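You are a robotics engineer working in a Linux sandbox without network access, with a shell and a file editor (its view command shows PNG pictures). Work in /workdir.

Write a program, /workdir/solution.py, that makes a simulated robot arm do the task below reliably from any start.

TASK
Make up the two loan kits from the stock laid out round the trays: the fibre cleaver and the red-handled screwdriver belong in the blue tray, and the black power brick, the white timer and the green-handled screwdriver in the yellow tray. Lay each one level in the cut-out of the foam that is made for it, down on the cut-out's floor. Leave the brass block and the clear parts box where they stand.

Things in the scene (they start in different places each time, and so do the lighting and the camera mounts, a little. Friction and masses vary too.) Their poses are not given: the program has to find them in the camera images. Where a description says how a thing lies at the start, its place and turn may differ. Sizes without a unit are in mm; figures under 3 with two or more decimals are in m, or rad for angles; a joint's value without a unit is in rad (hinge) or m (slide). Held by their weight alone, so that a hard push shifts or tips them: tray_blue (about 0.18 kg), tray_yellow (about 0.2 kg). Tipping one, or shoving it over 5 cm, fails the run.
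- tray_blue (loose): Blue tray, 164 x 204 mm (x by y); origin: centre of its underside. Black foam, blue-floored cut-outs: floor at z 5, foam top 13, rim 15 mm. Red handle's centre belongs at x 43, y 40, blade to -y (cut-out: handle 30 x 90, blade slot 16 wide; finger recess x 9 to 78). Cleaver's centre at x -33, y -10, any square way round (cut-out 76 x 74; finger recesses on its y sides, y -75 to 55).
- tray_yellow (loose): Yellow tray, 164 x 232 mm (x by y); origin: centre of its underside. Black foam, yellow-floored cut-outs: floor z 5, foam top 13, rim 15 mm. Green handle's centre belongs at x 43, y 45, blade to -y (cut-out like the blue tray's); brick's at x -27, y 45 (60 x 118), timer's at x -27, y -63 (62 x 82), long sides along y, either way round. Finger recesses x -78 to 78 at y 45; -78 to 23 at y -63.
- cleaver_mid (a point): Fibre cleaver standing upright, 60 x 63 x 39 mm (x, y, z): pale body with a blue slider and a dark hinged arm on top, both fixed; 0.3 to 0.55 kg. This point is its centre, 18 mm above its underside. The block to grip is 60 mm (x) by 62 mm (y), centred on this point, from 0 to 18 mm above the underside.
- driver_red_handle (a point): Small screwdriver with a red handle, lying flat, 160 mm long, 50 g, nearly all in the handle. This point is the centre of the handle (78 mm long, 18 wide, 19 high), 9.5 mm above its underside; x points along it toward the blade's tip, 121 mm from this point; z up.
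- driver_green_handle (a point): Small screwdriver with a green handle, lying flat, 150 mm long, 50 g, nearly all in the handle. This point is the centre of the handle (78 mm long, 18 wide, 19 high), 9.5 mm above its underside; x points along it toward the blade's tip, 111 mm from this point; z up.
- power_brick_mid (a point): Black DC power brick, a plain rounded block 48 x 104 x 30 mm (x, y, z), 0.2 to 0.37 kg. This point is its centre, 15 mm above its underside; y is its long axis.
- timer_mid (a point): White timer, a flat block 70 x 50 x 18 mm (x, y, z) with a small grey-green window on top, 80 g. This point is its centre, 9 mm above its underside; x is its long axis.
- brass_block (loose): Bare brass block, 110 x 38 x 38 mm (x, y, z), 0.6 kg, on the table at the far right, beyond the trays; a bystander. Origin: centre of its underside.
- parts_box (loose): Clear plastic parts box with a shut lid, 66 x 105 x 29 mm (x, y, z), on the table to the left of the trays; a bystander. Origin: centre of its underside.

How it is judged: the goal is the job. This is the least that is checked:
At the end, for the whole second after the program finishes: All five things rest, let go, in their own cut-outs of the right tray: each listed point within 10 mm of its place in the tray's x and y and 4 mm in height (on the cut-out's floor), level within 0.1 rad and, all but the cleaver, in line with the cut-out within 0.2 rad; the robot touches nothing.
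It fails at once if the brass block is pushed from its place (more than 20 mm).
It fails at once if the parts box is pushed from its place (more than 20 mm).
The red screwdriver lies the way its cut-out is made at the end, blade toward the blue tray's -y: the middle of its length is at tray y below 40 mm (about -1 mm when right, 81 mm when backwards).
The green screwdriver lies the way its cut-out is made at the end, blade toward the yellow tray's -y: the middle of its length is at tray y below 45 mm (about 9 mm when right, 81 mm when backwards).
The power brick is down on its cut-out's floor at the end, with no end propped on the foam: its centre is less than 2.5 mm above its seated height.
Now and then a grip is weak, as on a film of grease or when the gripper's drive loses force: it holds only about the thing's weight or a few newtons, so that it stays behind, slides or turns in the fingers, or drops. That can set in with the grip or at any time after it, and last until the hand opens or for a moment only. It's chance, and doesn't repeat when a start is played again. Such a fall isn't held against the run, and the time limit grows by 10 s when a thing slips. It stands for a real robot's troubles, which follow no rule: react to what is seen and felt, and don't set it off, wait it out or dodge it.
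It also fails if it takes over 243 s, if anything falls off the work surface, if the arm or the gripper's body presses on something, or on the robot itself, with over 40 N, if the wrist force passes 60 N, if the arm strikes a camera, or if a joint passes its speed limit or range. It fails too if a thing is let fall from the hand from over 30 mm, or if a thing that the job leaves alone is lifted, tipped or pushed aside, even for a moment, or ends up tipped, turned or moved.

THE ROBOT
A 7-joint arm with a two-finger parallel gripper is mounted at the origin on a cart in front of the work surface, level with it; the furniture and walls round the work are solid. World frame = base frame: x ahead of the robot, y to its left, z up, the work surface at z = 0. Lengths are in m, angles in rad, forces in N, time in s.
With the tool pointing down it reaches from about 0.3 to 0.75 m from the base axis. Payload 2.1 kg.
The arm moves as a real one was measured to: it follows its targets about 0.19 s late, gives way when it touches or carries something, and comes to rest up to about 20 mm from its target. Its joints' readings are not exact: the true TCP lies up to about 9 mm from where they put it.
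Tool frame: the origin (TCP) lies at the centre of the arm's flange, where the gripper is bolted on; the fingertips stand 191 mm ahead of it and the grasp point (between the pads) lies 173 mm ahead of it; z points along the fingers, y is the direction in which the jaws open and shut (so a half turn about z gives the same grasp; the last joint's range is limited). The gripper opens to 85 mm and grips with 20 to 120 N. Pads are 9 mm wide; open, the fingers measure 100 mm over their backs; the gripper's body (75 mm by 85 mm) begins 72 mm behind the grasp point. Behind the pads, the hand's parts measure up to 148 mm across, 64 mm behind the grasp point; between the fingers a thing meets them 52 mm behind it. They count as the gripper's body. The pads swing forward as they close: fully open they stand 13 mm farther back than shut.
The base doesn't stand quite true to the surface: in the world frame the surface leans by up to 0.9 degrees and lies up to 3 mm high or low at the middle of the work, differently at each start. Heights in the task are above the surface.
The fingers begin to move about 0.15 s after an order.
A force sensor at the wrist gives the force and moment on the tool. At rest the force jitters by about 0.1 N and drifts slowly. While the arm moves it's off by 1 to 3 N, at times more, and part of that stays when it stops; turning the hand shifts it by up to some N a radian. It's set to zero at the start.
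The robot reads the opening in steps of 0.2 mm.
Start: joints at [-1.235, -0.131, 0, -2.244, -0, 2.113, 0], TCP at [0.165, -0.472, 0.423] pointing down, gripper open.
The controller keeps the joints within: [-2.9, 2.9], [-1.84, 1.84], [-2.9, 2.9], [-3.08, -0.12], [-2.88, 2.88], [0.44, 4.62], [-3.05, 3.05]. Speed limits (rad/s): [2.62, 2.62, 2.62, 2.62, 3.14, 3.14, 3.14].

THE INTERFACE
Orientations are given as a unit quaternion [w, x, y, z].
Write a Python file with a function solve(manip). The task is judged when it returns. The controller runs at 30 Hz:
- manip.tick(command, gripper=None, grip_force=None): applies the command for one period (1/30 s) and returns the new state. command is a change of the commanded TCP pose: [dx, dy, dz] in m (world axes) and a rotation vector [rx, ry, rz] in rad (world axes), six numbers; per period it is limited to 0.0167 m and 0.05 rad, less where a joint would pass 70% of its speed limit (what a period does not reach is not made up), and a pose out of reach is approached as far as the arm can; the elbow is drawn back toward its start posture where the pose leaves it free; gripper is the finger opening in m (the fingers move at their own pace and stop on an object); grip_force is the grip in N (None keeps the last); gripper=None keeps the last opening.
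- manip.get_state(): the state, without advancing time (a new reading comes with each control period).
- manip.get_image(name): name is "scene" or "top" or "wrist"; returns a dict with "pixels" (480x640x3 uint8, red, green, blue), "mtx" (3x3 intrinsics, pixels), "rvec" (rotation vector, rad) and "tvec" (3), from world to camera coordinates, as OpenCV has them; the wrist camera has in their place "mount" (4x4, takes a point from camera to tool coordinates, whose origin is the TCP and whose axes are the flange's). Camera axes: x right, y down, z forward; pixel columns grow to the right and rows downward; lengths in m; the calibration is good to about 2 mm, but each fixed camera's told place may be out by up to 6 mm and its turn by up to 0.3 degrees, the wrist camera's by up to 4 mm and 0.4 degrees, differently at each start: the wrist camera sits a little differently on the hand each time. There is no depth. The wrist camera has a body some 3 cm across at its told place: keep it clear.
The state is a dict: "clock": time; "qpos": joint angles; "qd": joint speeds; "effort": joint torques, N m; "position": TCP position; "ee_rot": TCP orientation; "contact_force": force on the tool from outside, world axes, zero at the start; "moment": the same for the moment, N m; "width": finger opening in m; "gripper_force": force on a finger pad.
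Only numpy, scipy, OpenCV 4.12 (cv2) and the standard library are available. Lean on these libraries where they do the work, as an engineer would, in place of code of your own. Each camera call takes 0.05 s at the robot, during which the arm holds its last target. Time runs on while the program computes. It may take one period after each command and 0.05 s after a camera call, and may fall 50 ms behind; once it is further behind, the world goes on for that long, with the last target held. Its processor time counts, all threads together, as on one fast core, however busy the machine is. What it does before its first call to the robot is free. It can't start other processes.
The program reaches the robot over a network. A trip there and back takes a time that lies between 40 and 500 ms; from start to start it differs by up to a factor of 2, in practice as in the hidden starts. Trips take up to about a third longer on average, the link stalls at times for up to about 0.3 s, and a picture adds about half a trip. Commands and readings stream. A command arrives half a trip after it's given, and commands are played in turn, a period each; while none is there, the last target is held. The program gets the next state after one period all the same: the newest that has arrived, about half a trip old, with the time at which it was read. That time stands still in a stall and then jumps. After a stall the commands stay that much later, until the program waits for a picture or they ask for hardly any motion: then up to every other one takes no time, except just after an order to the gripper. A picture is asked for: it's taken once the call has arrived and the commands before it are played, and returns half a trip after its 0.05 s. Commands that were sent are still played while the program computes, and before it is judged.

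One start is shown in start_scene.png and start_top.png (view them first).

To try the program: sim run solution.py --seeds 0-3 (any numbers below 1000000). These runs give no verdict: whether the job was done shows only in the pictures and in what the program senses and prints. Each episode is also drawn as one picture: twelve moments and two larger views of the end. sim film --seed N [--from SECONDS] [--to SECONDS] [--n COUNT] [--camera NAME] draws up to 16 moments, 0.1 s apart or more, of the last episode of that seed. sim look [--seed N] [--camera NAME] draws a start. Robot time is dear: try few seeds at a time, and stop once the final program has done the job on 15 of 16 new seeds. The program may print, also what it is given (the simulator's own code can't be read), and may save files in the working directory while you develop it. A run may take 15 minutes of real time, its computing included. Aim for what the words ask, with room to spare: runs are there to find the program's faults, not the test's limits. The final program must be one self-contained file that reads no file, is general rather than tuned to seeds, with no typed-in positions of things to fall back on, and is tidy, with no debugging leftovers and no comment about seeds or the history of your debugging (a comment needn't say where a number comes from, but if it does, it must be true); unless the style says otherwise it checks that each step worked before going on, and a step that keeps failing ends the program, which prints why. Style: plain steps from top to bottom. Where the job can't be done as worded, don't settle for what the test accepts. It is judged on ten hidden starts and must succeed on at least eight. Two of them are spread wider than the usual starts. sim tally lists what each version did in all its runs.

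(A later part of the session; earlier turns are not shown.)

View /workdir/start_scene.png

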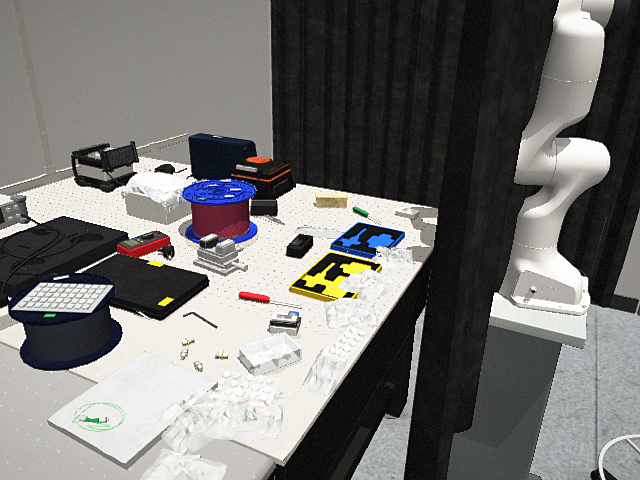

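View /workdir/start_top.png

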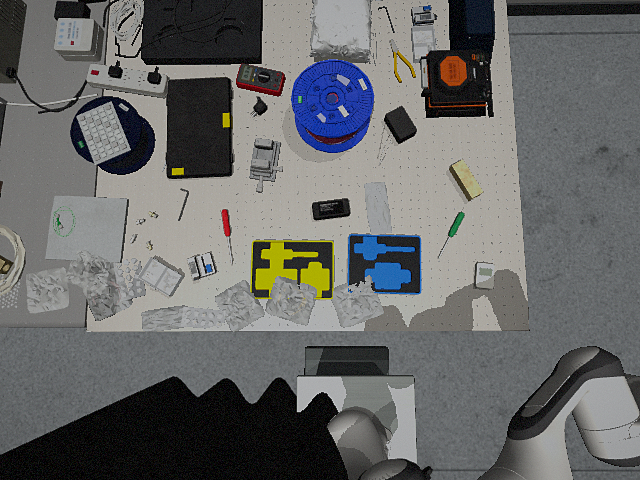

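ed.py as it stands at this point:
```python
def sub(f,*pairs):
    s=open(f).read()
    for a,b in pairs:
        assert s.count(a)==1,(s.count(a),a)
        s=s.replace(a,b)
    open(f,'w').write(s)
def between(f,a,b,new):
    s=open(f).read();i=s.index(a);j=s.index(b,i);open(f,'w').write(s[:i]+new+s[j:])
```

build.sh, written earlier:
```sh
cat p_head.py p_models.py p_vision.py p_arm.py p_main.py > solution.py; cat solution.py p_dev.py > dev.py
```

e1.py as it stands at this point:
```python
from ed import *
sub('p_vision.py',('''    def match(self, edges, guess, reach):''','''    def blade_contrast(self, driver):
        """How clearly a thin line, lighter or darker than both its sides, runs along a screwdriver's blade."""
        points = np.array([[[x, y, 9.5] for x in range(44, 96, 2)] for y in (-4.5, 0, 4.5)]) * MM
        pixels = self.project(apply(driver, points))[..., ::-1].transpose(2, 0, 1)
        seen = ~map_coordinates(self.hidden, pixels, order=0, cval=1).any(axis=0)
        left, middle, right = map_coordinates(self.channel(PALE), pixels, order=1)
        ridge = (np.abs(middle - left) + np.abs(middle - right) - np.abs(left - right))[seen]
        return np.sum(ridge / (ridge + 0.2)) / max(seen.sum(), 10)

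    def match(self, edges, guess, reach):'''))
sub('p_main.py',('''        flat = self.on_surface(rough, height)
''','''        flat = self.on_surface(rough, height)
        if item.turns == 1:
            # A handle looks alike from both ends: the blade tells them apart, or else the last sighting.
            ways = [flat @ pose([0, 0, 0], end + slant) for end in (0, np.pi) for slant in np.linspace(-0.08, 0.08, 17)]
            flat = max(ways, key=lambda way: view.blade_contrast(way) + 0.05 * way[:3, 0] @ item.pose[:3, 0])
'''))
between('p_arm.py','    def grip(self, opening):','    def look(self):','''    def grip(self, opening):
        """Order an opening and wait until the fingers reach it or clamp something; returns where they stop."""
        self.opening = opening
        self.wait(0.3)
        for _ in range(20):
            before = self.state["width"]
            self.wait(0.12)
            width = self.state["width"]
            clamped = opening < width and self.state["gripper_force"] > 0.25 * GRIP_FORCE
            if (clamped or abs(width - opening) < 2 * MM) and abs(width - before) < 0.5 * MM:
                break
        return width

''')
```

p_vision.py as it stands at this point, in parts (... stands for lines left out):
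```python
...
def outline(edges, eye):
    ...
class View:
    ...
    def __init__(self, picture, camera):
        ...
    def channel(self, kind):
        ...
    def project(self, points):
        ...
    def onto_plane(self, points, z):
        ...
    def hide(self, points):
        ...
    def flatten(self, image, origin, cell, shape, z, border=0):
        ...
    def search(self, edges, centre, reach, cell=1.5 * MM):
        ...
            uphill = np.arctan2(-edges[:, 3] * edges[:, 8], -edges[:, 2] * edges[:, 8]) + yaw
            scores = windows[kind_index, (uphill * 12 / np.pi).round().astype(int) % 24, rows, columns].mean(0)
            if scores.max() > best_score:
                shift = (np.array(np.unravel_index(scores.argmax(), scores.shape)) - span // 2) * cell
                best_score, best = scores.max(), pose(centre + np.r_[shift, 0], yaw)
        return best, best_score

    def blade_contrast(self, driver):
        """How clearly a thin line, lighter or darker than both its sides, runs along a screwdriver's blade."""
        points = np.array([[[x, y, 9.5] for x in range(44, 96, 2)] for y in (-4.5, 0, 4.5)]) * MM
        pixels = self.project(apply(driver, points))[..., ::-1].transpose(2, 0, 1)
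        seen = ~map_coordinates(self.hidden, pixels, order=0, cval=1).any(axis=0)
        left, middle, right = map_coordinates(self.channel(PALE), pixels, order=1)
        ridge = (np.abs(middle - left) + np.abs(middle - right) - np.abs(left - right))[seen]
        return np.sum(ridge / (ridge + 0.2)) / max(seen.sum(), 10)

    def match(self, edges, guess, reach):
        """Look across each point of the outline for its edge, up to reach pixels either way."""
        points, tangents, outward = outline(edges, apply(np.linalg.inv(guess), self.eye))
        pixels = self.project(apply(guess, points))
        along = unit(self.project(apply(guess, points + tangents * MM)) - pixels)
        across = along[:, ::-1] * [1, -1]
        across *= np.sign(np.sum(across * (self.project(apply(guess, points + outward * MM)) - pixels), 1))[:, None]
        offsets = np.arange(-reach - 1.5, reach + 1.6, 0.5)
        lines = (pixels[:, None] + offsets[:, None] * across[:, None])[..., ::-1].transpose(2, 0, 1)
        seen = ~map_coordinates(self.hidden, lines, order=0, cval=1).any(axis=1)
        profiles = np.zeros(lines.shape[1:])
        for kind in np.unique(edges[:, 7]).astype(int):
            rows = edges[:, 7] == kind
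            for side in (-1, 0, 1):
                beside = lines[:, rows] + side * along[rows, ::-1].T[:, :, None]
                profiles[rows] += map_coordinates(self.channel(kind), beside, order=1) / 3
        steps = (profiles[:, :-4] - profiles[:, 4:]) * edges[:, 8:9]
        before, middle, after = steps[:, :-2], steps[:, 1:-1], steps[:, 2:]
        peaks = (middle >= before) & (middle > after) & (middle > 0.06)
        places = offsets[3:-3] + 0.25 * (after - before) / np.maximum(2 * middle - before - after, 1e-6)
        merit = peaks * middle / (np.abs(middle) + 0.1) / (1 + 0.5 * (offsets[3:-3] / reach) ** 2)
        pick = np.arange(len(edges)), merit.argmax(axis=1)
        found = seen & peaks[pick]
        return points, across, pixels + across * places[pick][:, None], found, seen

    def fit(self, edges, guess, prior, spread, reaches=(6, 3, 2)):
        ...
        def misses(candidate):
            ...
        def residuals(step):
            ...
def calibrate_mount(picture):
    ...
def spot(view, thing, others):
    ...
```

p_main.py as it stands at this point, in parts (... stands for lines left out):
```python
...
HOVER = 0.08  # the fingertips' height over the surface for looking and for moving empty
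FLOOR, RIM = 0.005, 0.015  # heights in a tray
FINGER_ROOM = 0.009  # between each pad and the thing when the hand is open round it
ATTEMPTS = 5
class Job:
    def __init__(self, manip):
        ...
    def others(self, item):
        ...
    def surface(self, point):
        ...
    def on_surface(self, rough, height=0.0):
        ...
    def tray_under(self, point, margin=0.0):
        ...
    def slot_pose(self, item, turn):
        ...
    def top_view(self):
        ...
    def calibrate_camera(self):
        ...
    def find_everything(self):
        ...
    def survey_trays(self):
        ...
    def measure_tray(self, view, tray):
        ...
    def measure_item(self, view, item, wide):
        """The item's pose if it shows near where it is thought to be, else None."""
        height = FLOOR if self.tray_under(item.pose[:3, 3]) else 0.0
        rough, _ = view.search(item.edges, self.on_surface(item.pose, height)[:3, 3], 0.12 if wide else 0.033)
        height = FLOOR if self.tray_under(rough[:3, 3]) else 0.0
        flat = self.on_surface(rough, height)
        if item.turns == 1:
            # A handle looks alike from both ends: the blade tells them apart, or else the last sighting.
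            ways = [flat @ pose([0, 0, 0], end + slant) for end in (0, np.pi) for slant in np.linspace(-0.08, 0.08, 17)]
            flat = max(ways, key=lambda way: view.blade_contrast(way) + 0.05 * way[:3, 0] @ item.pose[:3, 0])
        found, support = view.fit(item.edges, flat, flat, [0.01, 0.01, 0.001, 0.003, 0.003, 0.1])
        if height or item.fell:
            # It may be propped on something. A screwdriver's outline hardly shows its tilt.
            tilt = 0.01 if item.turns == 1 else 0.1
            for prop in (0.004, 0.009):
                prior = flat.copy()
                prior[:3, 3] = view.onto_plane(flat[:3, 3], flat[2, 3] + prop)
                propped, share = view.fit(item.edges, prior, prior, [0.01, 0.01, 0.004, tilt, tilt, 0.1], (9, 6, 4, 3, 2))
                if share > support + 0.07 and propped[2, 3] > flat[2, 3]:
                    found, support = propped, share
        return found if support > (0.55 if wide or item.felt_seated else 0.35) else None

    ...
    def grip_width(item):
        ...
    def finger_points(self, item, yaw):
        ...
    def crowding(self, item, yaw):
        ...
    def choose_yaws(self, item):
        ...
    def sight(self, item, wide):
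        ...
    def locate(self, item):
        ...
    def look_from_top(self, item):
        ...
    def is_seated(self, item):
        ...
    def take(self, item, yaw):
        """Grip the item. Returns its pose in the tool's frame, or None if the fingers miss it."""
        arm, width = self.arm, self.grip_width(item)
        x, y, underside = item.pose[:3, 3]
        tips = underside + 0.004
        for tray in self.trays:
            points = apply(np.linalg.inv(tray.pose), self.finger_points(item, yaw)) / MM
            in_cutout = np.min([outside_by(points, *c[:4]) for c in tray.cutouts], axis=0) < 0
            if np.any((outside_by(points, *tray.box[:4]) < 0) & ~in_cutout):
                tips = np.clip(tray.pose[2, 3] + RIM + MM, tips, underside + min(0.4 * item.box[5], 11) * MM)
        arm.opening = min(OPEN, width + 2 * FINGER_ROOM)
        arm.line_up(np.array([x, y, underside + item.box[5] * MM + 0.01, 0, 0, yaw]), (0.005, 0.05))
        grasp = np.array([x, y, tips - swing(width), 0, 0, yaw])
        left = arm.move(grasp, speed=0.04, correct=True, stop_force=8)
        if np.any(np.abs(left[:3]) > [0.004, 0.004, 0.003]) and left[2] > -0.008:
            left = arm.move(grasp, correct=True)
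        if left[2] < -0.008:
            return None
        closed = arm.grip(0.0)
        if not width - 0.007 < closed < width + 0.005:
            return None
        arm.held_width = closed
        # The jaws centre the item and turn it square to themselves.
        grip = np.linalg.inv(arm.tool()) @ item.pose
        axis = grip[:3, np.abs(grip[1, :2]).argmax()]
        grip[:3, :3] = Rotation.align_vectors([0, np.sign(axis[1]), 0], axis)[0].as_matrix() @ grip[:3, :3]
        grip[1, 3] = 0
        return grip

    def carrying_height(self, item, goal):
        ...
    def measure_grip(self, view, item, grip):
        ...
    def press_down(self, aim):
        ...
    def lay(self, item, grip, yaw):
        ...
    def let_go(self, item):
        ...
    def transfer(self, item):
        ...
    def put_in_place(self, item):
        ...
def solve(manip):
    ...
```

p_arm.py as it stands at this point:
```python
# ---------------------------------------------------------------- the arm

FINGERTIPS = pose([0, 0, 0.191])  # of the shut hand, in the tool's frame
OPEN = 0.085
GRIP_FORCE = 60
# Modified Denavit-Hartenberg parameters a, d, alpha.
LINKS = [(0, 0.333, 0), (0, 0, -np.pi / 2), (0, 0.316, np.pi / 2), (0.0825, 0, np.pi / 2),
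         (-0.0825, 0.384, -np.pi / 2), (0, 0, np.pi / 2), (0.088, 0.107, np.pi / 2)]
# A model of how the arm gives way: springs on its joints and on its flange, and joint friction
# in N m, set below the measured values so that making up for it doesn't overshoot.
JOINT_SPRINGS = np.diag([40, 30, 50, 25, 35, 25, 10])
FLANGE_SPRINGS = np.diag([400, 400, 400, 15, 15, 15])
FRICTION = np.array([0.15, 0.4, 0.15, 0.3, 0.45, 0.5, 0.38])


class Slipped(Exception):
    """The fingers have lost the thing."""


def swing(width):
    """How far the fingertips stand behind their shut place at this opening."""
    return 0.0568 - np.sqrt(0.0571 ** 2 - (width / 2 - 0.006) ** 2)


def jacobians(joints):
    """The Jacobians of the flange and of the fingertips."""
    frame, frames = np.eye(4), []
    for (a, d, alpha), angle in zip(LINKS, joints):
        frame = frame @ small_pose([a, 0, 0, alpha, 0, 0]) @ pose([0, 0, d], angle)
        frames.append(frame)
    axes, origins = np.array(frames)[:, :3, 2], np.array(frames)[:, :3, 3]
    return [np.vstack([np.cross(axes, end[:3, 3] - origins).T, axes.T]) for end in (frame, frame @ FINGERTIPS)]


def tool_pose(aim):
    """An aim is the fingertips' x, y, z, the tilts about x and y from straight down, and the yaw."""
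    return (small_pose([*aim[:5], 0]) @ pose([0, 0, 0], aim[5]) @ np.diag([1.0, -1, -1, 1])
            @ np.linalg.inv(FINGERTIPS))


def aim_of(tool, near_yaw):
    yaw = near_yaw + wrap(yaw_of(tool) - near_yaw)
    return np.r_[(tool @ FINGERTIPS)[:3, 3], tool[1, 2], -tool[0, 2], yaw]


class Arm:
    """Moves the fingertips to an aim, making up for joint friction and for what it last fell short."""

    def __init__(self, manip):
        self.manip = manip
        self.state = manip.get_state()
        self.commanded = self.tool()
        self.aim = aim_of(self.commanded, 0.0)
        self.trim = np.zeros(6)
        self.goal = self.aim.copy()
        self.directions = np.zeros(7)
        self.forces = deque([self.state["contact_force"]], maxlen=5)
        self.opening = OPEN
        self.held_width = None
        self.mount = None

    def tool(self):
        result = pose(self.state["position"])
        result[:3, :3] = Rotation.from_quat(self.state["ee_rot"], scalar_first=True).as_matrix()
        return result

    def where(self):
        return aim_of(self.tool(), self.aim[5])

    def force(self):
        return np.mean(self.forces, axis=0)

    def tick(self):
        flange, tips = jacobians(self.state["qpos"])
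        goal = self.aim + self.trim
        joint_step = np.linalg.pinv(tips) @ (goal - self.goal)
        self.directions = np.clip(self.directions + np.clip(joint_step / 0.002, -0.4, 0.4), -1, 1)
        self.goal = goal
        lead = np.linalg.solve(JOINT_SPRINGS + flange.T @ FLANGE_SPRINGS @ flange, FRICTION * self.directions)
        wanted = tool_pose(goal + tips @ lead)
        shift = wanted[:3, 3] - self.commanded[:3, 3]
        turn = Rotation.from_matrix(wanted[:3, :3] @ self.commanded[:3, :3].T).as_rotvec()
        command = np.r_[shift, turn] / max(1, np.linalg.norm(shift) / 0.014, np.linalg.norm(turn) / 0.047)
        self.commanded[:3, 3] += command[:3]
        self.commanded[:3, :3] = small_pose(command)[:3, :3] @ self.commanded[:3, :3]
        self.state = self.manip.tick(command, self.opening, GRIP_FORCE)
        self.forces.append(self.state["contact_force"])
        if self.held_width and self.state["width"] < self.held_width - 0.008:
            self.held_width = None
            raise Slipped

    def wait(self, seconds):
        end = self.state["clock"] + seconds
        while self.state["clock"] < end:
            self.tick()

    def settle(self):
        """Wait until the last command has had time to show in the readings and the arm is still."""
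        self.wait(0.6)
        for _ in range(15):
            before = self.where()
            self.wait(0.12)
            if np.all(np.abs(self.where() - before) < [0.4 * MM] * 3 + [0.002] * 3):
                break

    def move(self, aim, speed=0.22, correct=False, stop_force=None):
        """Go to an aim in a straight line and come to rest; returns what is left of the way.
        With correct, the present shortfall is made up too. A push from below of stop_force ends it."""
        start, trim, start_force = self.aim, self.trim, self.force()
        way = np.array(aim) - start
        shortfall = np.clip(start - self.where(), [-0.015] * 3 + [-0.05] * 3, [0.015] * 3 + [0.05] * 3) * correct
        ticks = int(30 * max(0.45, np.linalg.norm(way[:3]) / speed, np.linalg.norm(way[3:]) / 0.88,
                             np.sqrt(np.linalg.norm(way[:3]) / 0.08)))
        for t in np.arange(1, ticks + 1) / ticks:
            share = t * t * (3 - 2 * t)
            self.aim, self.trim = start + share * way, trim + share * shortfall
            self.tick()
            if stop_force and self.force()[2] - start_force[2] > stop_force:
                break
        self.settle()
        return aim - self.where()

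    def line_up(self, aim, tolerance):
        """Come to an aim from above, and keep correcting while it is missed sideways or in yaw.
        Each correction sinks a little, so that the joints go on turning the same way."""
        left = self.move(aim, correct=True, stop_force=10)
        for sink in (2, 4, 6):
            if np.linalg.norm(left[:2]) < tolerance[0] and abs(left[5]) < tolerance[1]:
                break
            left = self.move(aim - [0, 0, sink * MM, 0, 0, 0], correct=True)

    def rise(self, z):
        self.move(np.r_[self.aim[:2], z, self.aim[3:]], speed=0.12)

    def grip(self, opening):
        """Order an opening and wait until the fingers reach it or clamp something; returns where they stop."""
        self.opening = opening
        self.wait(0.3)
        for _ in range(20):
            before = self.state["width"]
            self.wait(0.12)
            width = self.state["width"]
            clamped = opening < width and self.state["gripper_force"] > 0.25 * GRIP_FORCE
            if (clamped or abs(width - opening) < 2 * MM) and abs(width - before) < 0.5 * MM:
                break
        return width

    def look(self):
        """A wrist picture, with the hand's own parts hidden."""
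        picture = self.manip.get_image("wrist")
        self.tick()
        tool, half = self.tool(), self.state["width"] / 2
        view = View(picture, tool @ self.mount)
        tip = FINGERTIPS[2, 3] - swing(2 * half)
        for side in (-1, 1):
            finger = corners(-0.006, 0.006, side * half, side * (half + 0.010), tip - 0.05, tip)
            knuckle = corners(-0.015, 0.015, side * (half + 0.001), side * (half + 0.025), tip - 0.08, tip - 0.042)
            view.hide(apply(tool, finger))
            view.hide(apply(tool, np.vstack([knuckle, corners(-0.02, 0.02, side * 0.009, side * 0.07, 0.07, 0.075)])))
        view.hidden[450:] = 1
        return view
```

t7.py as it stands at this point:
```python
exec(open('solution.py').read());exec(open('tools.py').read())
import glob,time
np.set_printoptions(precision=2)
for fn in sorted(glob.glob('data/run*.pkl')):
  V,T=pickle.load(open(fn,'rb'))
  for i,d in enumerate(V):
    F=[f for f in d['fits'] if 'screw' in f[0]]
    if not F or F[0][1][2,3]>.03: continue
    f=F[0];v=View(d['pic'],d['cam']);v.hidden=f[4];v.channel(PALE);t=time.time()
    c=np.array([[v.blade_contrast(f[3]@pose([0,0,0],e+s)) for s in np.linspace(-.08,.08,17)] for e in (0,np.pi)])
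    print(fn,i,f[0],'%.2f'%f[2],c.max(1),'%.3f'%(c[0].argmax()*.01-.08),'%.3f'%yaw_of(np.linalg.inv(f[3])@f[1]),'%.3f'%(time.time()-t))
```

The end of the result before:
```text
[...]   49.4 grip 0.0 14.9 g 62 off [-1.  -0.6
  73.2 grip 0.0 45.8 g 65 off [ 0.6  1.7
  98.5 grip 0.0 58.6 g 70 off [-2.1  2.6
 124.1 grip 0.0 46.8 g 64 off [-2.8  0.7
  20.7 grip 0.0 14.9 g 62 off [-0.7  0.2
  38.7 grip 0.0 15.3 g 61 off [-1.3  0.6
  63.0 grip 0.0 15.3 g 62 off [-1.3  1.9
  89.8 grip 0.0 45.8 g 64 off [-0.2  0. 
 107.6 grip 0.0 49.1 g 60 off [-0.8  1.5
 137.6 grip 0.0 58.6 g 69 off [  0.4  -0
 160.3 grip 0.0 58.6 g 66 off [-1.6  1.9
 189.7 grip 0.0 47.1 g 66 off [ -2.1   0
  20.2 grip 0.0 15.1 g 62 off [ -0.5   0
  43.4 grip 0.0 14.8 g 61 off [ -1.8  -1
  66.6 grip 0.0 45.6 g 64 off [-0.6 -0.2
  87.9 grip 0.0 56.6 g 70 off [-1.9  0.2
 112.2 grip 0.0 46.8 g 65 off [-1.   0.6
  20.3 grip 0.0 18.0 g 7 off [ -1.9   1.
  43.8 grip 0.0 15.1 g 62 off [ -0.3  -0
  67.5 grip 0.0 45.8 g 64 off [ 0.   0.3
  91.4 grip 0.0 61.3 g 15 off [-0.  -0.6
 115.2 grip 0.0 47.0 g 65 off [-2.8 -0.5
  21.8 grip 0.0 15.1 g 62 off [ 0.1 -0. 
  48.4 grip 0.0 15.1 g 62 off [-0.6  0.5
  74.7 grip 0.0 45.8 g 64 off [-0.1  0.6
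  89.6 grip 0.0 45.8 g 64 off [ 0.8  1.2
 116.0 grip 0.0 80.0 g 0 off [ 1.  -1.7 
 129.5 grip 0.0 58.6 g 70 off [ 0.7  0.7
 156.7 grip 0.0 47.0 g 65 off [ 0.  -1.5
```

```bash
cd /workdir && cat > t8.py <<'EOF'
import pickle,glob
for run,t0 in ((8,20.3),(8,91.4),(9,116.0),(9,21.8),(2,97.1)):
    V,T=pickle.load(open(glob.glob('data/run%03d*.pkl'%run)[0],'rb'))
    print(run,' '.join('%.2f:%.1f/%.0f'%(s['clock']-t0,s['width']*1e3,s['gripper_force']) for a,g,s in T if -1.1<s['clock']-t0<.7))
EOF
python3 t8.py
```

```text
8 -1.08:35.9/0 -1.05:35.9/0 -1.02:35.9/0 -1.00:35.9/0 -0.99:35.9/0 -0.96:35.9/0 -0.93:35.9/0 -0.89:35.9/0 -0.86:35.9/0 -0.82:35.9/0 -0.76:35.9/0 -0.73:35.9/0 -0.70:35.9/0 -0.70:35.9/0 -0.68:35.9/0 -0.64:35.9/0 -0.61:35.9/0 -0.52:35.5/0 -0.50:33.5/0 -0.48:31.3/0 -0.45:26.3/0 -0.42:21.3/0 -0.38:15.7/48 -0.34:15.1/62 -0.31:15.1/62 -0.26:15.1/62 -0.23:15.1/62 -0.20:15.1/62 -0.18:15.1/62 -0.14:15.1/62 -0.11:17.5/17 -0.06:18.0/7 -0.03:18.0/7 0.02:18.0/7 0.05:18.0/7 0.08:18.0/7 0.12:18.0/7 0.15:18.0/7 0.18:18.0/7 0.20:18.0/7 0.22:18.0/7 0.26:18.0/7 0.29:18.0/7 0.32:18.0/7 0.35:18.0/7 0.38:18.0/7 0.45:18.0/7 0.48:18.0/7 0.51:18.0/7 0.53:18.0/7 0.57:18.0/7 0.60:18.0/7 0.62:18.0/7 0.66:18.0/7 0.69:18.0/7
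8 -1.09:80.0/0 -1.06:80.0/0 -1.03:80.0/0 -1.00:80.0/0 -0.97:80.0/0 -0.93:80.0/0 -0.92:80.0/0 -0.88:80.0/0 -0.85:80.0/0 -0.82:80.0/0 -0.78:80.0/0 -0.75:80.0/0 -0.73:80.0/0 -0.73:80.0/0 -0.70:80.0/0 -0.67:80.0/0 -0.63:80.0/0 -0.53:75.2/0 -0.53:75.2/0 -0.53:75.2/0 -0.49:70.4/0 -0.46:65.4/0 -0.38:58.9/69 -0.34:58.9/69 -0.33:58.9/69 -0.29:58.9/69 -0.26:58.9/70 -0.23:58.9/67 -0.16:60.9/22 -0.12:61.0/20 -0.09:61.2/16 -0.06:61.2/15 -0.03:61.3/15 -0.03:61.3/15 0.00:61.3/15 0.03:61.3/15 0.07:61.3/15 0.13:61.3/15 0.17:61.3/15 0.20:61.3/15 0.23:61.3/15 0.27:61.3/15 0.30:61.3/15 0.33:61.3/15 0.37:61.3/15 0.39:61.3/15 0.42:61.3/15 0.46:61.3/15 0.50:61.3/15 0.53:61.3/15 0.57:61.3/15 0.60:61.3/15 0.63:61.3/15 0.67:61.3/15 0.68:61.3/14 0.69:61.3/14
9 -1.04:80.0/0 -1.01:80.0/0 -0.97:80.0/0 -0.96:80.0/0 -0.92:80.0/0 -0.89:80.0/0 -0.86:80.0/0 -0.86:80.0/0 -0.86:80.0/0 -0.86:80.0/0 -0.86:80.0/0 -0.86:80.0/0 -0.86:80.0/0 -0.68:80.0/0 -0.57:80.0/0 -0.53:80.0/0 -0.51:80.0/0 -0.47:80.0/0 -0.44:80.0/0 -0.41:80.0/0 -0.38:80.0/0 -0.36:80.0/0 -0.33:80.0/0 -0.29:80.0/0 -0.26:80.0/0 -0.22:80.0/0 -0.16:80.0/0 -0.12:80.0/0 -0.09:80.0/0 -0.07:80.0/0 -0.07:80.0/0 -0.03:80.0/0 0.00:80.0/0 0.03:79.4/0 0.07:75.2/0 0.09:71.6/0 0.12:66.6/0 0.16:61.6/5 0.19:58.7/69 0.22:58.7/69 0.28:58.7/71 0.32:58.7/70 0.35:58.7/70 0.38:58.7/70 0.38:58.7/70 0.38:58.7/70 0.38:58.7/70 0.42:58.7/70 0.45:58.7/70 0.48:58.7/70 0.52:58.7/70 0.66:58.7/70 0.68:58.7/70
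9 -1.09:35.9/0 -1.08:35.9/0 -1.05:35.9/0 -1.02:35.9/0 -0.98:35.9/0 -0.95:35.9/0 -0.88:35.9/0 -0.85:35.9/0 -0.82:35.9/0 -0.78:35.9/0 -0.78:35.9/0 -0.75:35.9/0 -0.72:35.9/0 -0.68:35.9/0 -0.65:35.9/0 -0.61:35.9/0 -0.57:35.9/0 -0.54:35.9/0 -0.51:35.9/0 -0.48:35.9/0 -0.45:35.9/0 -0.42:35.9/0 -0.38:35.9/0 -0.35:35.9/0 -0.28:32.5/0 -0.24:27.6/0 -0.21:22.6/0 -0.18:17.7/11 -0.15:15.1/63 -0.12:15.1/62 -0.08:15.1/62 -0.05:15.1/62 -0.02:15.1/62 0.02:15.1/62 0.05:15.1/62 0.08:15.1/62 0.12:15.1/62 0.14:15.1/62 0.18:15.1/62 0.21:15.1/62 0.24:15.1/62 0.27:15.1/62 0.27:15.1/62 0.30:15.1/62 0.33:15.1/62 0.37:15.1/62 0.40:15.1/62 0.49:15.1/62 0.52:15.1/62 0.56:15.1/62 0.57:15.1/62 0.61:15.1/62 0.64:15.1/62 0.68:15.1/62
2 -1.09:80.0/0 -1.06:80.0/0 -1.02:80.0/0 -0.99:80.0/0 -0.96:80.0/0 -0.92:80.0/0 -0.89:80.0/0 -0.86:80.0/0 -0.83:80.0/0 -0.80:80.0/0 -0.77:80.0/0 -0.73:80.0/0 -0.70:80.0/0 -0.63:80.0/0 -0.60:80.0/0 -0.57:80.0/0 -0.53:80.0/0 -0.53:80.0/0 -0.50:80.0/0 -0.47:80.0/0 -0.43:80.0/0 -0.40:80.0/0 -0.38:80.0/0 -0.37:79.4/0 -0.33:75.2/0 -0.30:70.4/0 -0.27:65.4/0 -0.20:58.7/69 -0.17:58.7/69 -0.13:58.7/69 -0.10:58.7/69 -0.06:58.7/69 -0.02:58.7/69 0.01:58.7/69 0.04:58.7/69 0.09:58.7/69 0.12:58.7/69 0.16:58.7/69 0.19:58.7/69 0.23:58.7/69 0.26:58.7/69 0.29:58.7/69 0.33:58.7/69 0.36:58.7/69 0.38:58.7/69 0.42:58.7/69 0.45:58.7/69 0.48:58.7/69 0.53:58.7/69 0.56:58.7/69 0.59:58.7/69 0.62:58.7/69 0.66:58.7/69 0.66:58.7/69 0.69:58.7/69
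```

```bash
cd /workdir && cat > e2.py <<'EOF'
from ed import *
between('p_vision.py','    def blade_contrast(','    def match(','''    def blade_contrast(self, driver):
        """How clearly a thin line, lighter or darker than both its sides, runs along a screwdriver's blade."""
        slant, side, x = np.meshgrid(np.linspace(-0.08, 0.08, 17), (-4.5, 0, 4.5), np.arange(44, 96, 2))
        points = np.stack([x, side + slant * x, np.full(x.shape, 9.5)], axis=-1) * MM
        pixels = np.moveaxis(self.project(apply(driver, points)), -1, 0)[::-1]
        seen = ~map_coordinates(self.hidden, pixels, order=0, cval=1).any(axis=0)
        left, middle, right = map_coordinates(self.channel(PALE), pixels, order=1)
        ridge = seen * (np.abs(middle - left) + np.abs(middle - right) - np.abs(left - right))
        return np.max(np.sum(ridge / (ridge + 0.2), axis=1) / np.maximum(seen.sum(axis=1), 10))

''')
between('p_main.py','            ways = [flat @','        found, support = view.fit(item.edges, flat','''            flat = max(flat, flat @ pose([0, 0, 0], np.pi),
                       key=lambda way: view.blade_contrast(way) + 0.08 * way[:3, 0] @ item.pose[:3, 0])
''')
between('p_arm.py','    def grip(self, opening):','    def look(self):','''    def grip(self, opening):
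        """Order an opening and wait for the fingers to move and stop; returns the opening they stop at."""
        self.opening = opening
        under_way = max(2 * MM, abs(self.state["width"] - opening) - 4 * MM)
        for _ in range(20):
            before = self.state["width"]
            self.wait(0.15)
            width = self.state["width"]
            if abs(width - opening) < under_way and abs(width - before) < 0.5 * MM:
                break
        return width

''')
sub('p_main.py',('''        closed = arm.grip(0.0)
        if not width - 0.007 < closed < width + 0.005:
            return None
''','''        closed = arm.grip(0.0)
        if arm.state["gripper_force"] < GRIP_FORCE / 2 and closed > width - 0.007:
            print(f"{item.name}: the grip feels weak, gripping again")
            self.let_go(item)
            closed = arm.grip(0.0)
        if not width - 0.007 < closed < width + 0.005:
            return None
'''))
sub('t7.py',("c=np.array([[v.blade_contrast(f[3]@pose([0,0,0],e+s)) for s in np.linspace(-.08,.08,17)] for e in (0,np.pi)])","c=np.array([[v.blade_contrast(f[3]@pose([0,0,0],e))] for e in (0,np.pi)])"))
EOF
python3 e2.py; sh build.sh; python3 t7.py | awk '{print $6,$7}' | tr '\n' ' '
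for s in 117 114 80; do sim run drops.py --seeds $s > out$s.txt 2>&1 & sleep 25; done; wait; tail -n 30 out117.txt out114.txt out80.txt
```

```text
[0.59 0.12] [0.93 0.05] [0.93 0.06] [0.45 0.07] [0.43 0.07] [0.42 0.07] [0.89 0.11] [0.69 0.07] [0.93 0.1 [0.93 0.08] [0.92 0.08] [0.54 0.07] [0.91 0.18] [0.87 0.09] [0.93 0.05] [0.84 0.12] [0.9 0.07] [0.52 0.13] [0.92 0.07] [0.55 0.02] [0.9 0.09] [0.66 0.06] [0.92 0.03] [0.53 0.1 [0.89 0.07] [0.65 0.1 [0.51 0.12] [0.54 0.1 [0.92 0.04] [0.54 0. [0.89 0.03] [0.89 0.13] [0.81 0.07] [0.92 0.06] [0.67 0.08] [0.89 0.01] [0.66 0.08] [0.93 0.13] [0.66 0.05] [0.91 0.1 [0.43 0.05] [0.92 0. [0.63 0.02] [0.89 0.03] [0.57 0.06] [0.93 0.08] [0.08 0.61] [0.82 0.06] [0.88 0.13] ==> out117.txt <==
seed 117: ran (4.29 s, 1.09 s of it while the program computed)
  peaks (forces smoothed over 0.04 s; joint_speed as a share of its limit): {'wrist_N': 0.05, 'joint_speed': 0.0}
  printed:
    0.0 stopped: the top camera doesn't show the cleaver
    data/run011_7717
1 run

==> out114.txt <==
  printed:
    Traceback (most recent call last):
      File "/workdir/drops.py", line 949, in solve
        fn='data/run%03d_%s'%(n,key);open(fn+'.log','w').write('\n'.join(_L)+'\n');pickle.dump((_V,_T),open(fn+'.pkl','wb'));_print(fn)
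                                                                                   ~~~~~~~~~~~^^^^^^^^^^^^^^^^^^^^^^^^^^^^^^
    OSError: [Errno 27] File too large
    plan [('green screwdriver', 0.03, 8), ('timer', 0.1, 8), ('cleaver', 0.13, 8)]
             35.1 SEAT red screwdriver True [ 1.4  1.1 -1.2] [ 0.9 12.1 -2.8]
    35.1 red screwdriver: seated
    47.4 green screwdriver: slipped out of the hand
             55.6 SEAT green screwdriver False [6.8 2.7 2.9] [ -0.3   2.8 -73.1]
             84.8 SEAT green screwdriver True [ 0.4 -5.8  0.1] [-1.8  2.4 -1.5]
    84.8 green screwdriver: seated
            109.0 SEAT power brick True [ 1.3 -1.7 -0.9] [-7.8 -0.5 -0.5]
    109.0 power brick: seated
    123.0 cleaver: slipped out of the hand
            155.5 SEAT cleaver True [-0.6 -3.6  2.3] [ 7.  -4.9 -0.2]
    155.5 cleaver: seated
            158.4 SEAT red screwdriver True [ 3.4  2.  -2.2] [ 0.7 14.6  3. ]
    158.4 red screwdriver: seated
    172.9 timer: slipped out of the hand
            199.3 SEAT timer True [ 1.5  1.4 -0.7] [-5.8  6.8  5.3]
    199.3 timer: seated
            208.2 SEAT green screwdriver True [ 0.9 -6.   1.5] [-1.1  9.9 -0.1]
    208.2 green screwdriver: seated
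            211.2 SEAT power brick True [ 2. -1. -1.] [-0.8 -0.5 -3.4]
    211.2 power brick: seated
    211.2 both kits are made up
seed 114 drawn, picture: /workdir/pics/film_15_114.png
1 run

==> out80.txt <==
seed 80: ran (164.02 s, 4.67 s of it while the program computed)
  peaks (forces smoothed over 0.04 s; joint_speed as a share of its limit): {'wrist_N': 13.13, 'joint_speed': 0.59}
  printed:
    plan [('timer', 0.035, 8), ('power brick', 0.17, 8), ('red screwdriver', 0.004, 8)]
    18.7 red screwdriver: the grip feels weak, gripping again
    24.9 red screwdriver: slipped out of the hand
             32.8 SEAT red screwdriver True [-1.  -4.1  0.5] [  5.8   6.  -14.2]
    32.8 red screwdriver: seated
             56.9 SEAT green screwdriver True [-0.2  1.4  1.7] [  4.8  -0.4 -23.8]
    56.9 green screwdriver: seated
    69.2 power brick: slipped out of the hand
             96.4 SEAT power brick True [ 0.1  2.1 -0. ] [-7.1 -2.5  8.3]
    96.4 power brick: seated
            121.4 SEAT cleaver True [2.6 2.4 1.1] [-0.5  9.7  0.7]
    121.4 cleaver: seated
    133.8 timer: slipped out of the hand
            141.9 SEAT timer False [9.2 1.6 1.4] [   8.3 -229.   -95.7]
            162.3 SEAT timer True [-0.7  1.8 -0.4] [ 6.4  4.7 11.7]
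    162.3 timer: seated
    162.3 both kits are made up
    data/run012_4859
seed 80 drawn, picture: /workdir/pics/film_16_80.png
1 run
```

```bash
cd /workdir && cat > t9.py <<'EOF'
exec(open('solution.py').read());exec(open('tools.py').read())
import glob
V,T=pickle.load(open(glob.glob('data/run011*.pkl')[0],'rb'))
cv2.imwrite('m.png',cv2.resize(V[0]['pic']['pixels'][...,::-1],None,fx=2.5,fy=2.5,interpolation=cv2.INTER_CUBIC))
EOF
python3 t9.py; head -3 out114.txt; ls data
```

View /workdir/m.png

View /workdir/pics/film_15_114.png

```text
seed 114: stopped at 211.47 s: the program stopped with an error, or used up its computing time (211.47 s, 6.59 s of it while the program computed)
  peaks (forces smoothed over 0.04 s; joint_speed as a share of its limit): {'wrist_N': 11.17, 'joint_speed': 0.64}
  printed:
M.pkl
R.pkl
id0.npy
id1.npy
inj0_109433360
inj1_102498934
inj2_104164859
probe.pkl
probe2.pkl
run000_482.4.log
run000_482.4.pkl
run001_482.4.log
run001_482.4.pkl
run002_6356.log
run002_6356.pkl
run003_2698.log
run003_2698.pkl
run004_3075.log
run004_3075.pkl
run005_3360.log
run005_3360.pkl
run006_9366.log
run006_9366.pkl
run007_485.log
run007_485.pkl
run008_4988.log
run008_4988.pkl
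run009_8308.log
run009_8308.pkl
run010_9366.log
run010_9366.pkl
run011_7717.log
run011_7717.pkl
run012_4859.log
run012_4859.pkl
run013_8934.log
run013_8934.pkl
```

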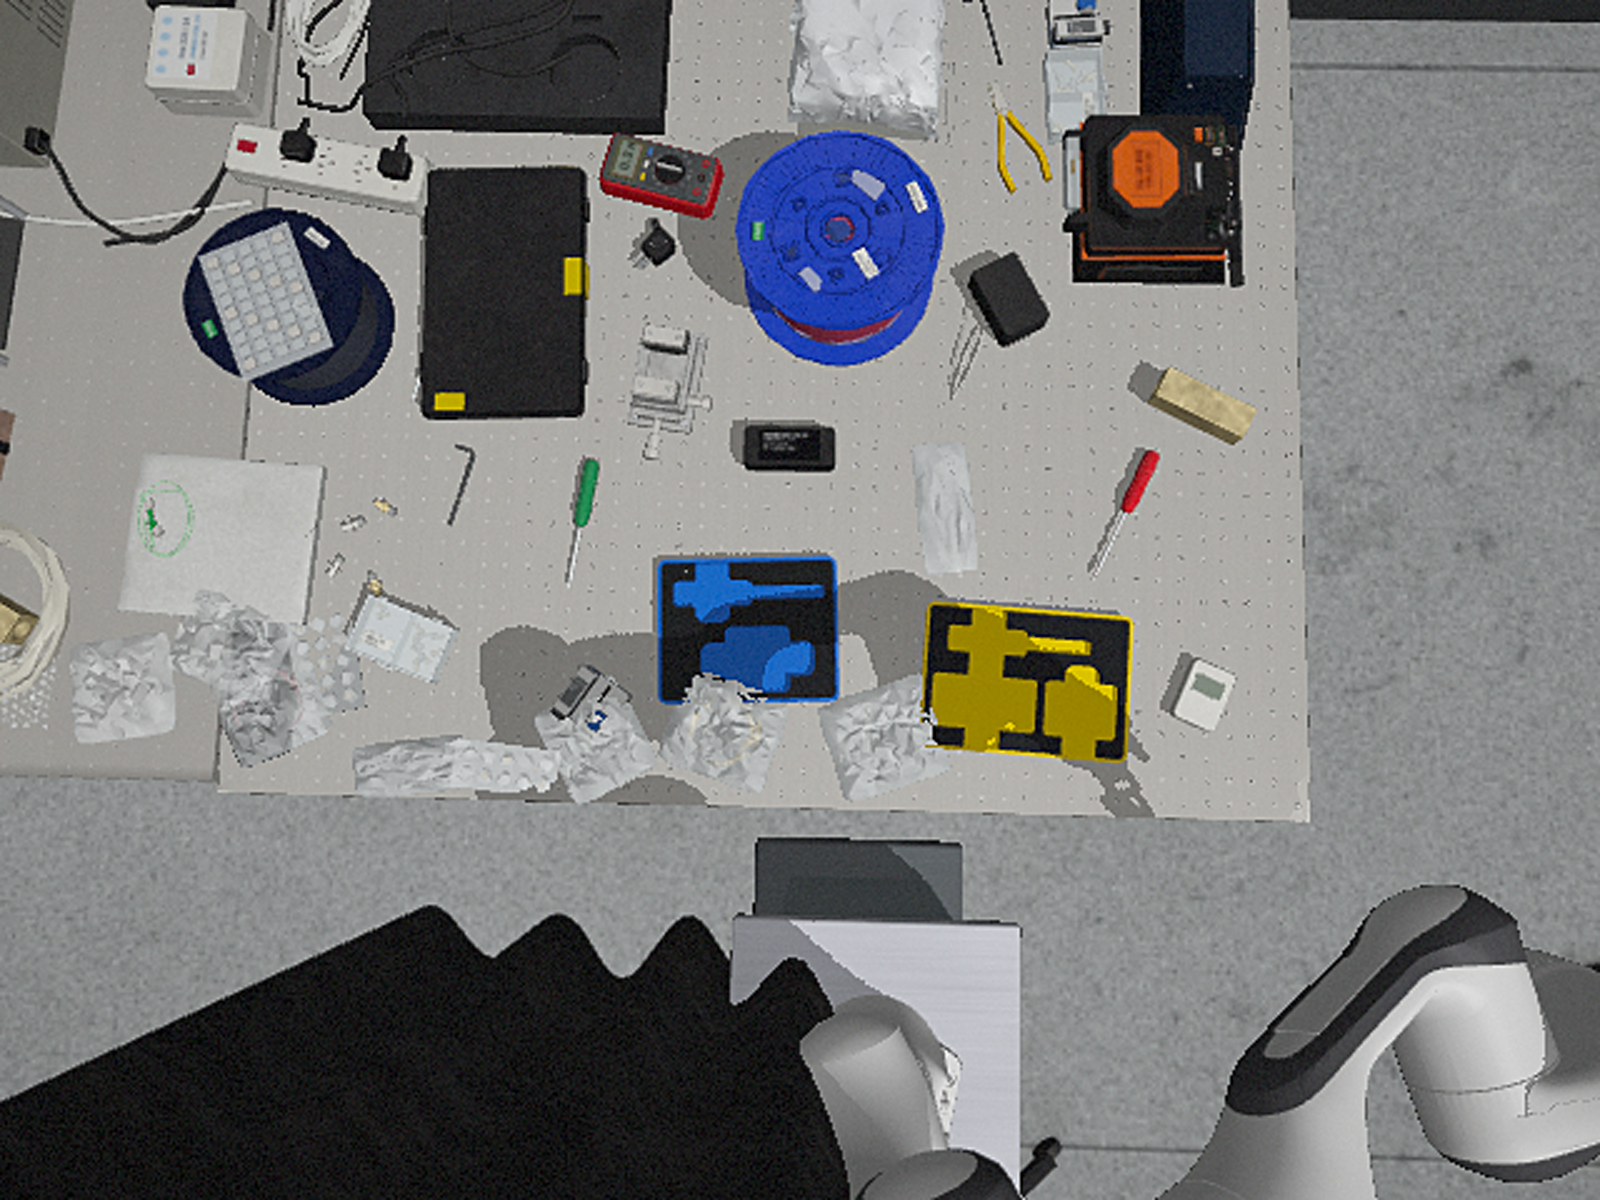

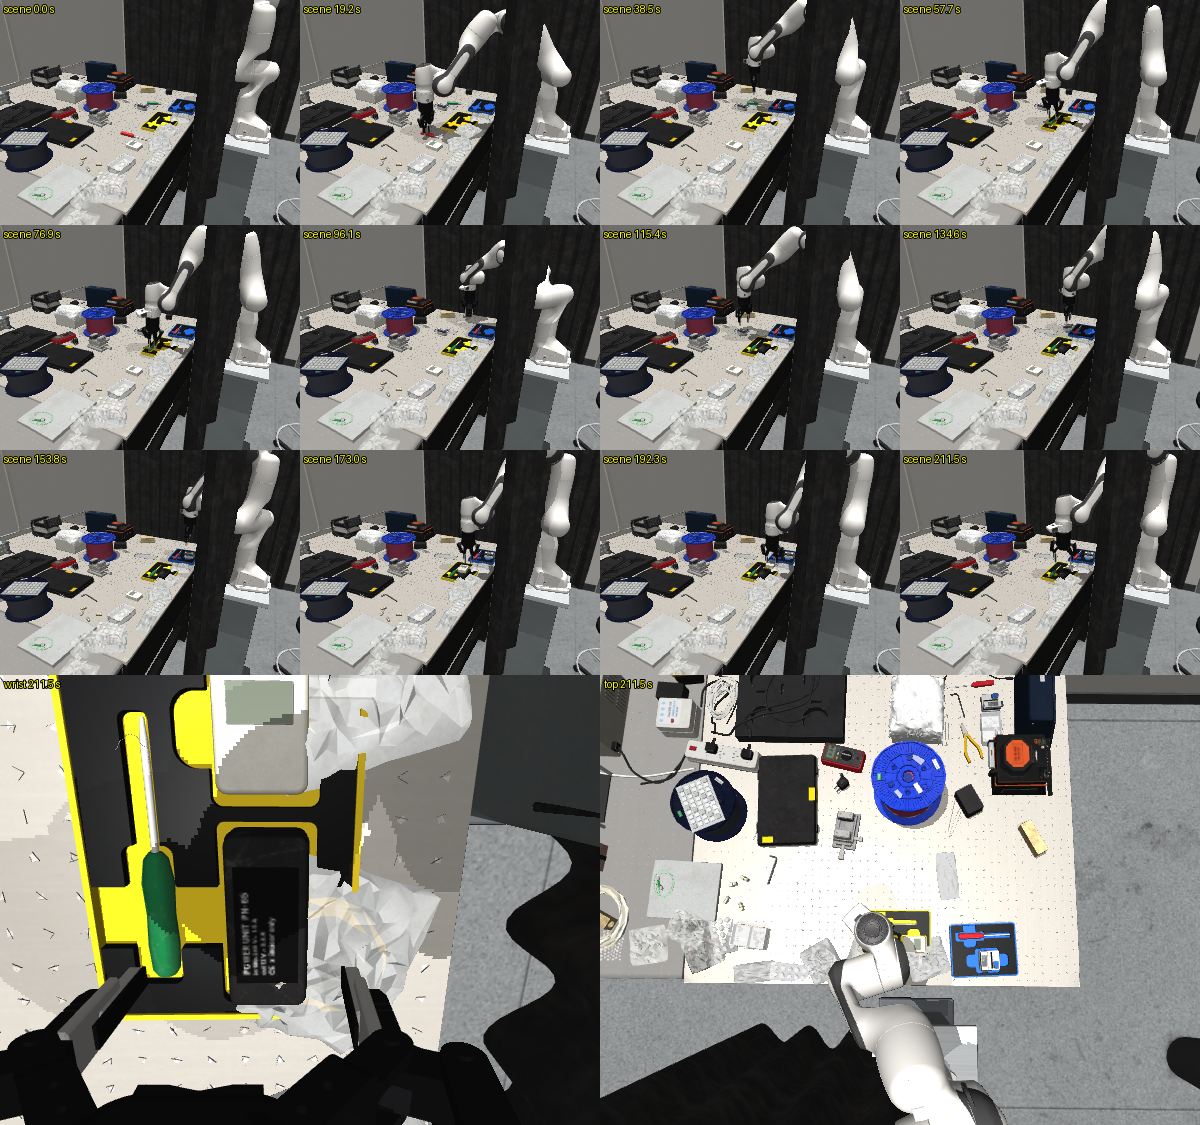

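```bash
cd /workdir && sed -n '/slipped/,/green screwdriver: seated/p' data/run013*.log | head -70; cat > t9.py <<'EOF'
exec(open('solution.py').read());exec(open('tools.py').read())
import glob
V,T=pickle.load(open(glob.glob('data/run011*.pkl')[0],'rb'))
os_=View.search
def se(s,e,c,*a):
    r=os_(s,e,c,*a)
    if e is CLEAVER_EDGES: print(c*1e3,r[0][:2,3]*1e3,'%.2f %.2f'%(yaw_of(r[0]),r[1]))
    return r
View.search=se
for d in V:
    v=View(d['pic'],d['cam']);tr,st,b=make_things();done=[]
    for th in tr+[b]+st:
        th.pose,x=spot(v,th,done);done.append(th);print(th.name,'%.2f'%x)
EOF
python3 t9.py
```

```text
  47.4 >> green screwdriver: slipped out of the hand
  48.6 grip 0.036000000000000004 35.9 g 0 off [ -1.2  -0.3   0.2  -3.5 -15.3   8.5] F [-4.8  1.  -0. ]
  50.0 move [468.8 142.4  80.1] 1.60   left [-2.8 -0.5 -0.8 -5.5 -5.9 10.1] F [-5.  1. -0.] w 35.9 g 0
  51.8 move [468.3 184.8 130.1] 1.60   left [-0.4  1.1 -0.1 -6.  -4.2 -0.7] F [-4.9  1.1 -0.3] w 85.0 g 0
  52.6   fit v8 yellow tray sup 0.70 [429.6  96.5   0. ] d [ 2.5  0.5 -0.1] [-3.4 -1.3 -1.8]
  52.6   search green screwdriver 0.77
  52.6   fit v8 green screwdriver sup 1.00 [474.3 134.7   6.4] d [1.1 0.5 1.1] [  0.    0.4 -13.9]
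  52.6   fit v8 green screwdriver sup 1.00 [474.3 134.6   6.9] d [ 0.6  0.8 -2.4] [  0.1   1.  -14. ]
  52.6   fit v8 green screwdriver sup 1.00 [474.3 134.6   7. ] d [ 0.   1.2 -7.3] [  0.1   0.1 -14.1]
  54.8 move [474.3 134.7  80.2] 1.52   left [  1.2  -0.2  -3.1  -0.9 -11.5   6.6] F [-4.6  1.1 -0. ] w 85.0 g 0
  55.6   fit v9 yellow tray sup 0.61 [428.   96.5  -0.4] d [-1.6  0.1 -0.4] [ 2.2 -1.6  3.4]
  55.6   search yellow tray 0.55
  55.6   fit v9 yellow tray sup 0.60 [428.   96.5  -0.4] d [-0.1  0.  -0.5] [ -0.5  -0.4 -10.3]
  55.6   search green screwdriver 0.81
  55.6   fit v9 green screwdriver sup 0.98 [472.5 136.    7.6] d [ 0.2 -0.3  2.4] [  0.    1.4 -11.9]
  55.6   fit v9 green screwdriver sup 1.00 [472.4 135.7   8.6] d [-0.8 -0.  -0.6] [  0.    1.2 -12.3]
  55.6   fit v9 green screwdriver sup 1.00 [472.4 135.6   8.8] d [-2.4  0.4 -5.4] [  0.   -0.3 -12.5]
  55.6 SEAT green screwdriver False [6.8 2.7 2.9] [ -0.3   2.8 -73.1]
  57.6 move [472.5 136.   36.6] 1.53 C left [ 0.7  2.3  1.  -1.8 -0.7  6. ] F [-4.7  1.2  0.1] w 35.9 g 0
  59.1 move [472.5 136.   11.8] 1.53 C left [ 1.2  1.6 -1.1 -1.3  0.6  3.8] F [-4.6  1.3  0.1] w 35.9 g 0
  60.1 grip 0.0 20.7 g 59 off [ 0.6  1.4 -1.5 -1.7  2.   3.8] F [-5.5  1.   1. ]
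  61.7 move [472.5 136.   52.4] 1.53   left [-1.2  0.   1.2 -4.7  6.4  2.8] F [-4.8  1.2 -0.8] w 20.7 g 59
  63.2 move [469.7 141.3  53.4] 1.60 C left [-1.9 -1.7  2.2 -3.1 -4.1  0.9] F [-4.8  1.1 -0.7] w 20.7 g 59
  63.9   fit v10 green screwdriver sup 0.96 [471.6 146.1  47.3] d [-1.6  0.   1.9] [-0.2  3.   4.3]
  63.9   fit v10 green screwdriver sup 0.96 [471.6 146.1  47.3] d [-1.6  0.   1.9] [-0.2  3.2  4.6]
  63.9   fit v10 green screwdriver sup 0.96 [471.6 146.1  47.3] d [-1.6  0.   1.9] [-0.2  3.1  4.3]
  63.9   fit v10 yellow tray sup 0.50 [428.1  97.6  -0.4] d [ 0.1  1.1 -0.1] [ 0.9 -0.7  0. ]
  63.9   search yellow tray 0.40
  63.9   fit v10 yellow tray sup 0.51 [428.1  97.6  -0.4] d [ 0.1 -0.4 -0.5] [ 0.1 -0.7 19.2]
  65.7 move [469.8 140.8  30.5] 1.59 C left [  3.6   0.1  -3.9   0.1  -5.8 -11. ] F [-4.8  1.2 -0.6] w 20.7 g 59
  67.2 move [469.8 140.8  28.5] 1.59 C left [ 1.6  0.2 -0.8 -1.1  0.7 -0.6] F [-4.8  1.3 -0.7] w 20.7 g 59
  68.8 move [469.8 140.8   3.5] 1.59 C left [ 0.1  0.4 -9.5 -1.6  6.9  0.8] F [-6.3  0.8  5.7] w 20.7 g 59
  68.8 PRESS above 4.5
  70.5 move [469.8 140.8  51.5] 1.59   left [-2.7 -0.2  2.5 -0.9  7.4  1.5] F [-4.7  1.2 -0.6] w 20.7 g 59
  71.8 move [469.8 140.8  51.5] 1.59 C left [-0.1  0.7  3.1  1.8 -1.4  1.5] F [-4.7  1.3 -0.8] w 20.7 g 59
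  72.7   fit v11 green screwdriver sup 0.96 [469.8 142.9  45.6] d [ 0.2 -0.1  1. ] [0.  3.9 0.9]
  72.7   fit v11 green screwdriver sup 0.96 [469.8 142.9  45.6] d [ 0.2 -0.1  1. ] [0.  3.8 0.7]
  72.7   fit v11 green screwdriver sup 0.96 [469.8 142.9  45.7] d [ 0.2 -0.1  1. ] [0.  4.  1.1]
  72.7   fit v11 yellow tray sup 0.57 [428.   97.7  -0.3] d [-0.1  0.1  0.1] [ 0.1 -1.5  0. ]
  72.7   search yellow tray 0.40
  72.7   fit v11 yellow tray sup 0.58 [428.   97.7  -0.3] d [-0.1  0.1 -0.4] [ 0.1 -1.8 19.3]
  74.5 move [469.8 141.1  29.7] 1.59 C left [ 1.6 -0.4 -4.7 -0.4 -6.6 -2.4] F [-4.6  1.3 -0.6] w 20.7 g 59
  76.3 move [469.8 141.1   2.7] 1.59 C left [ -1.8  -0.5 -10.4  -1.4   7.4   0.2] F [-6.4  1.   5.8] w 20.7 g 59
  76.3 PRESS above 5.4
  77.3 grip 0.036000000000000004 35.9 g 1 off [-0.3  0.  -2.7 -0.2  3.9  0. ] F [-5.4  1.   1.5]
  79.2 move [469.8 141.1  80.1] 1.59   left [-1.6  0.3  0.9 -0.   9.6  2.4] F [-4.6  1.3 -0.1] w 35.9 g 0
  80.9 move [470.8 183.  130.1] 1.59   left [-3.4  1.5  2.4  4.9 11.4 -4.8] F [-4.9  1.1 -0.1] w 85.0 g 0
  81.7   fit v12 yellow tray sup 0.66 [430.   96.7   0.1] d [ 2.  -1.1  0.5] [-3.   1.6 -3.5]
  81.7   search yellow tray 0.50
  81.7   fit v12 yellow tray sup 0.66 [430.   96.7   0.1] d [ 0.5 -1.   0. ] [-3.2  0.5 15.7]
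  81.7   search green screwdriver 0.82
  81.7   fit v12 green screwdriver sup 1.00 [466.2 141.6   3.5] d [-0.1  0.5 -1.6] [ 0.  -0.4 -4.1]
  81.7   fit v12 green screwdriver sup 1.00 [466.2 141.7   3. ] d [-0.7  0.7 -6.1] [ 0.  -0.5 -4.1]
  81.7   fit v12 green screwdriver sup 1.00 [466.2 141.7   3.2] d [ -1.5   0.9 -10.9] [ 0.  -1.5 -4.1]
  84.0 move [466.2 141.6  80.1] 1.59   left [-1.2 -1.5 -0.5  9.2  2.8  2.7] F [-5.   1.4 -0. ] w 85.0 g 0
  84.8   fit v13 yellow tray sup 0.63 [428.7  97.2  -0.1] d [-1.3  0.6 -0.2] [ 0.8 -0.9  2.5]
  84.8   search yellow tray 0.53
  84.8   fit v13 yellow tray sup 0.63 [428.7  97.2  -0.2] d [ 0.2  0.6 -0.2] [ -1.8  -0.7 -11.2]
  84.8   search green screwdriver 0.84
  84.8   fit v13 green screwdriver sup 1.00 [464.6 142.8   4.9] d [ 0.3 -0.1 -0.2] [ 0.  -0.2 -2.7]
  84.8   fit v13 green screwdriver sup 1.00 [464.6 142.8   5. ] d [-1.   0.2 -4. ] [ 0.3 -1.7 -2.8]
  84.8   fit v13 green screwdriver sup 1.00 [464.6 142.7   5.3] d [-2.6  0.6 -8.8] [ 0.3 -3.  -2.9]
  84.8 SEAT green screwdriver True [ 0.4 -5.8  0.1] [-1.8  2.4 -1.5]
  84.8 >> green screwdriver: seated
 123.0 >> cleaver: slipped out of the hand
 124.4 grip 0.08 80.0 g 0 off [-5.1  1.  -9.6 -5.6 -0.9 16. ] F [-1.5  2.7 -0.1]
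 126.1 move [ 428.5 -192.6   82.6] 0.07   left [ -5.4  -0.5 -10.4  -6.2  10.9  15. ] F [-1.5  2.6 -0.1] w 80.0 g 0
 128.1 move [ 487.8 -184.7  132.8] 0.07   left [  0.4   3.1 -11.    4.6   9.8   4.8] F [-1.7  2.8 -0.2] w 85.0 g 0
 128.9   fit v18 blue tray sup 0.90 [ 385.3 -189.7    2.3] d [-3.  -3.9 -0.2] [ 0.7 -0.8 -1.8]
 128.9   search cleaver 0.56
blue tray 0.64
yellow tray 0.80
brass block 0.63
red screwdriver 0.73
green screwdriver 0.67
power brick 0.77
[784.  96.   0.] [820. 118.] 0.99 0.27
[778.  72.   0.] [814. 108.] 0.99 0.24
[778.  44.   0.] [772.  68.] 1.55 0.23
[786.  18.   0.] [778.  26.] 1.90 0.23
[358. 320.   0.] [382. 328.] -0.62 0.35
[414. 324.   0.] [382. 328.] -0.62 0.37
cleaver 0.27
timer 0.52
blue tray 0.64
yellow tray 0.80
brass block 0.63
red screwdriver 0.72
green screwdriver 0.67
power brick 0.76
[778.  72.   0.] [814. 108.] 0.99 0.24
[784.  96.   0.] [820. 118.] 0.99 0.27
[778.  44.   0.] [778.  26.] 1.90 0.23
[786.  18.   0.] [778.  26.] 1.90 0.23
[356. 320.   0.] [382. 328.] -0.62 0.35
[414. 324.   0.] [382. 328.] -0.62 0.37
cleaver 0.27
timer 0.52
blue tray 0.64
yellow tray 0.80
brass block 0.63
red screwdriver 0.73
green screwdriver 0.67
power brick 0.77
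[784.  96.   0.] [820. 118.] 0.99 0.28
[778.  72.   0.] [814. 108.] 1.06 0.26
[778.  42.   0.] [772.  72.] 1.48 0.24
[786.  18.   0.] [804.  36.] 1.90 0.22
[358. 320.   0.] [382. 328.] -0.62 0.35
[414. 324.   0.] [382. 328.] -0.62 0.36
cleaver 0.28
timer 0.51
```

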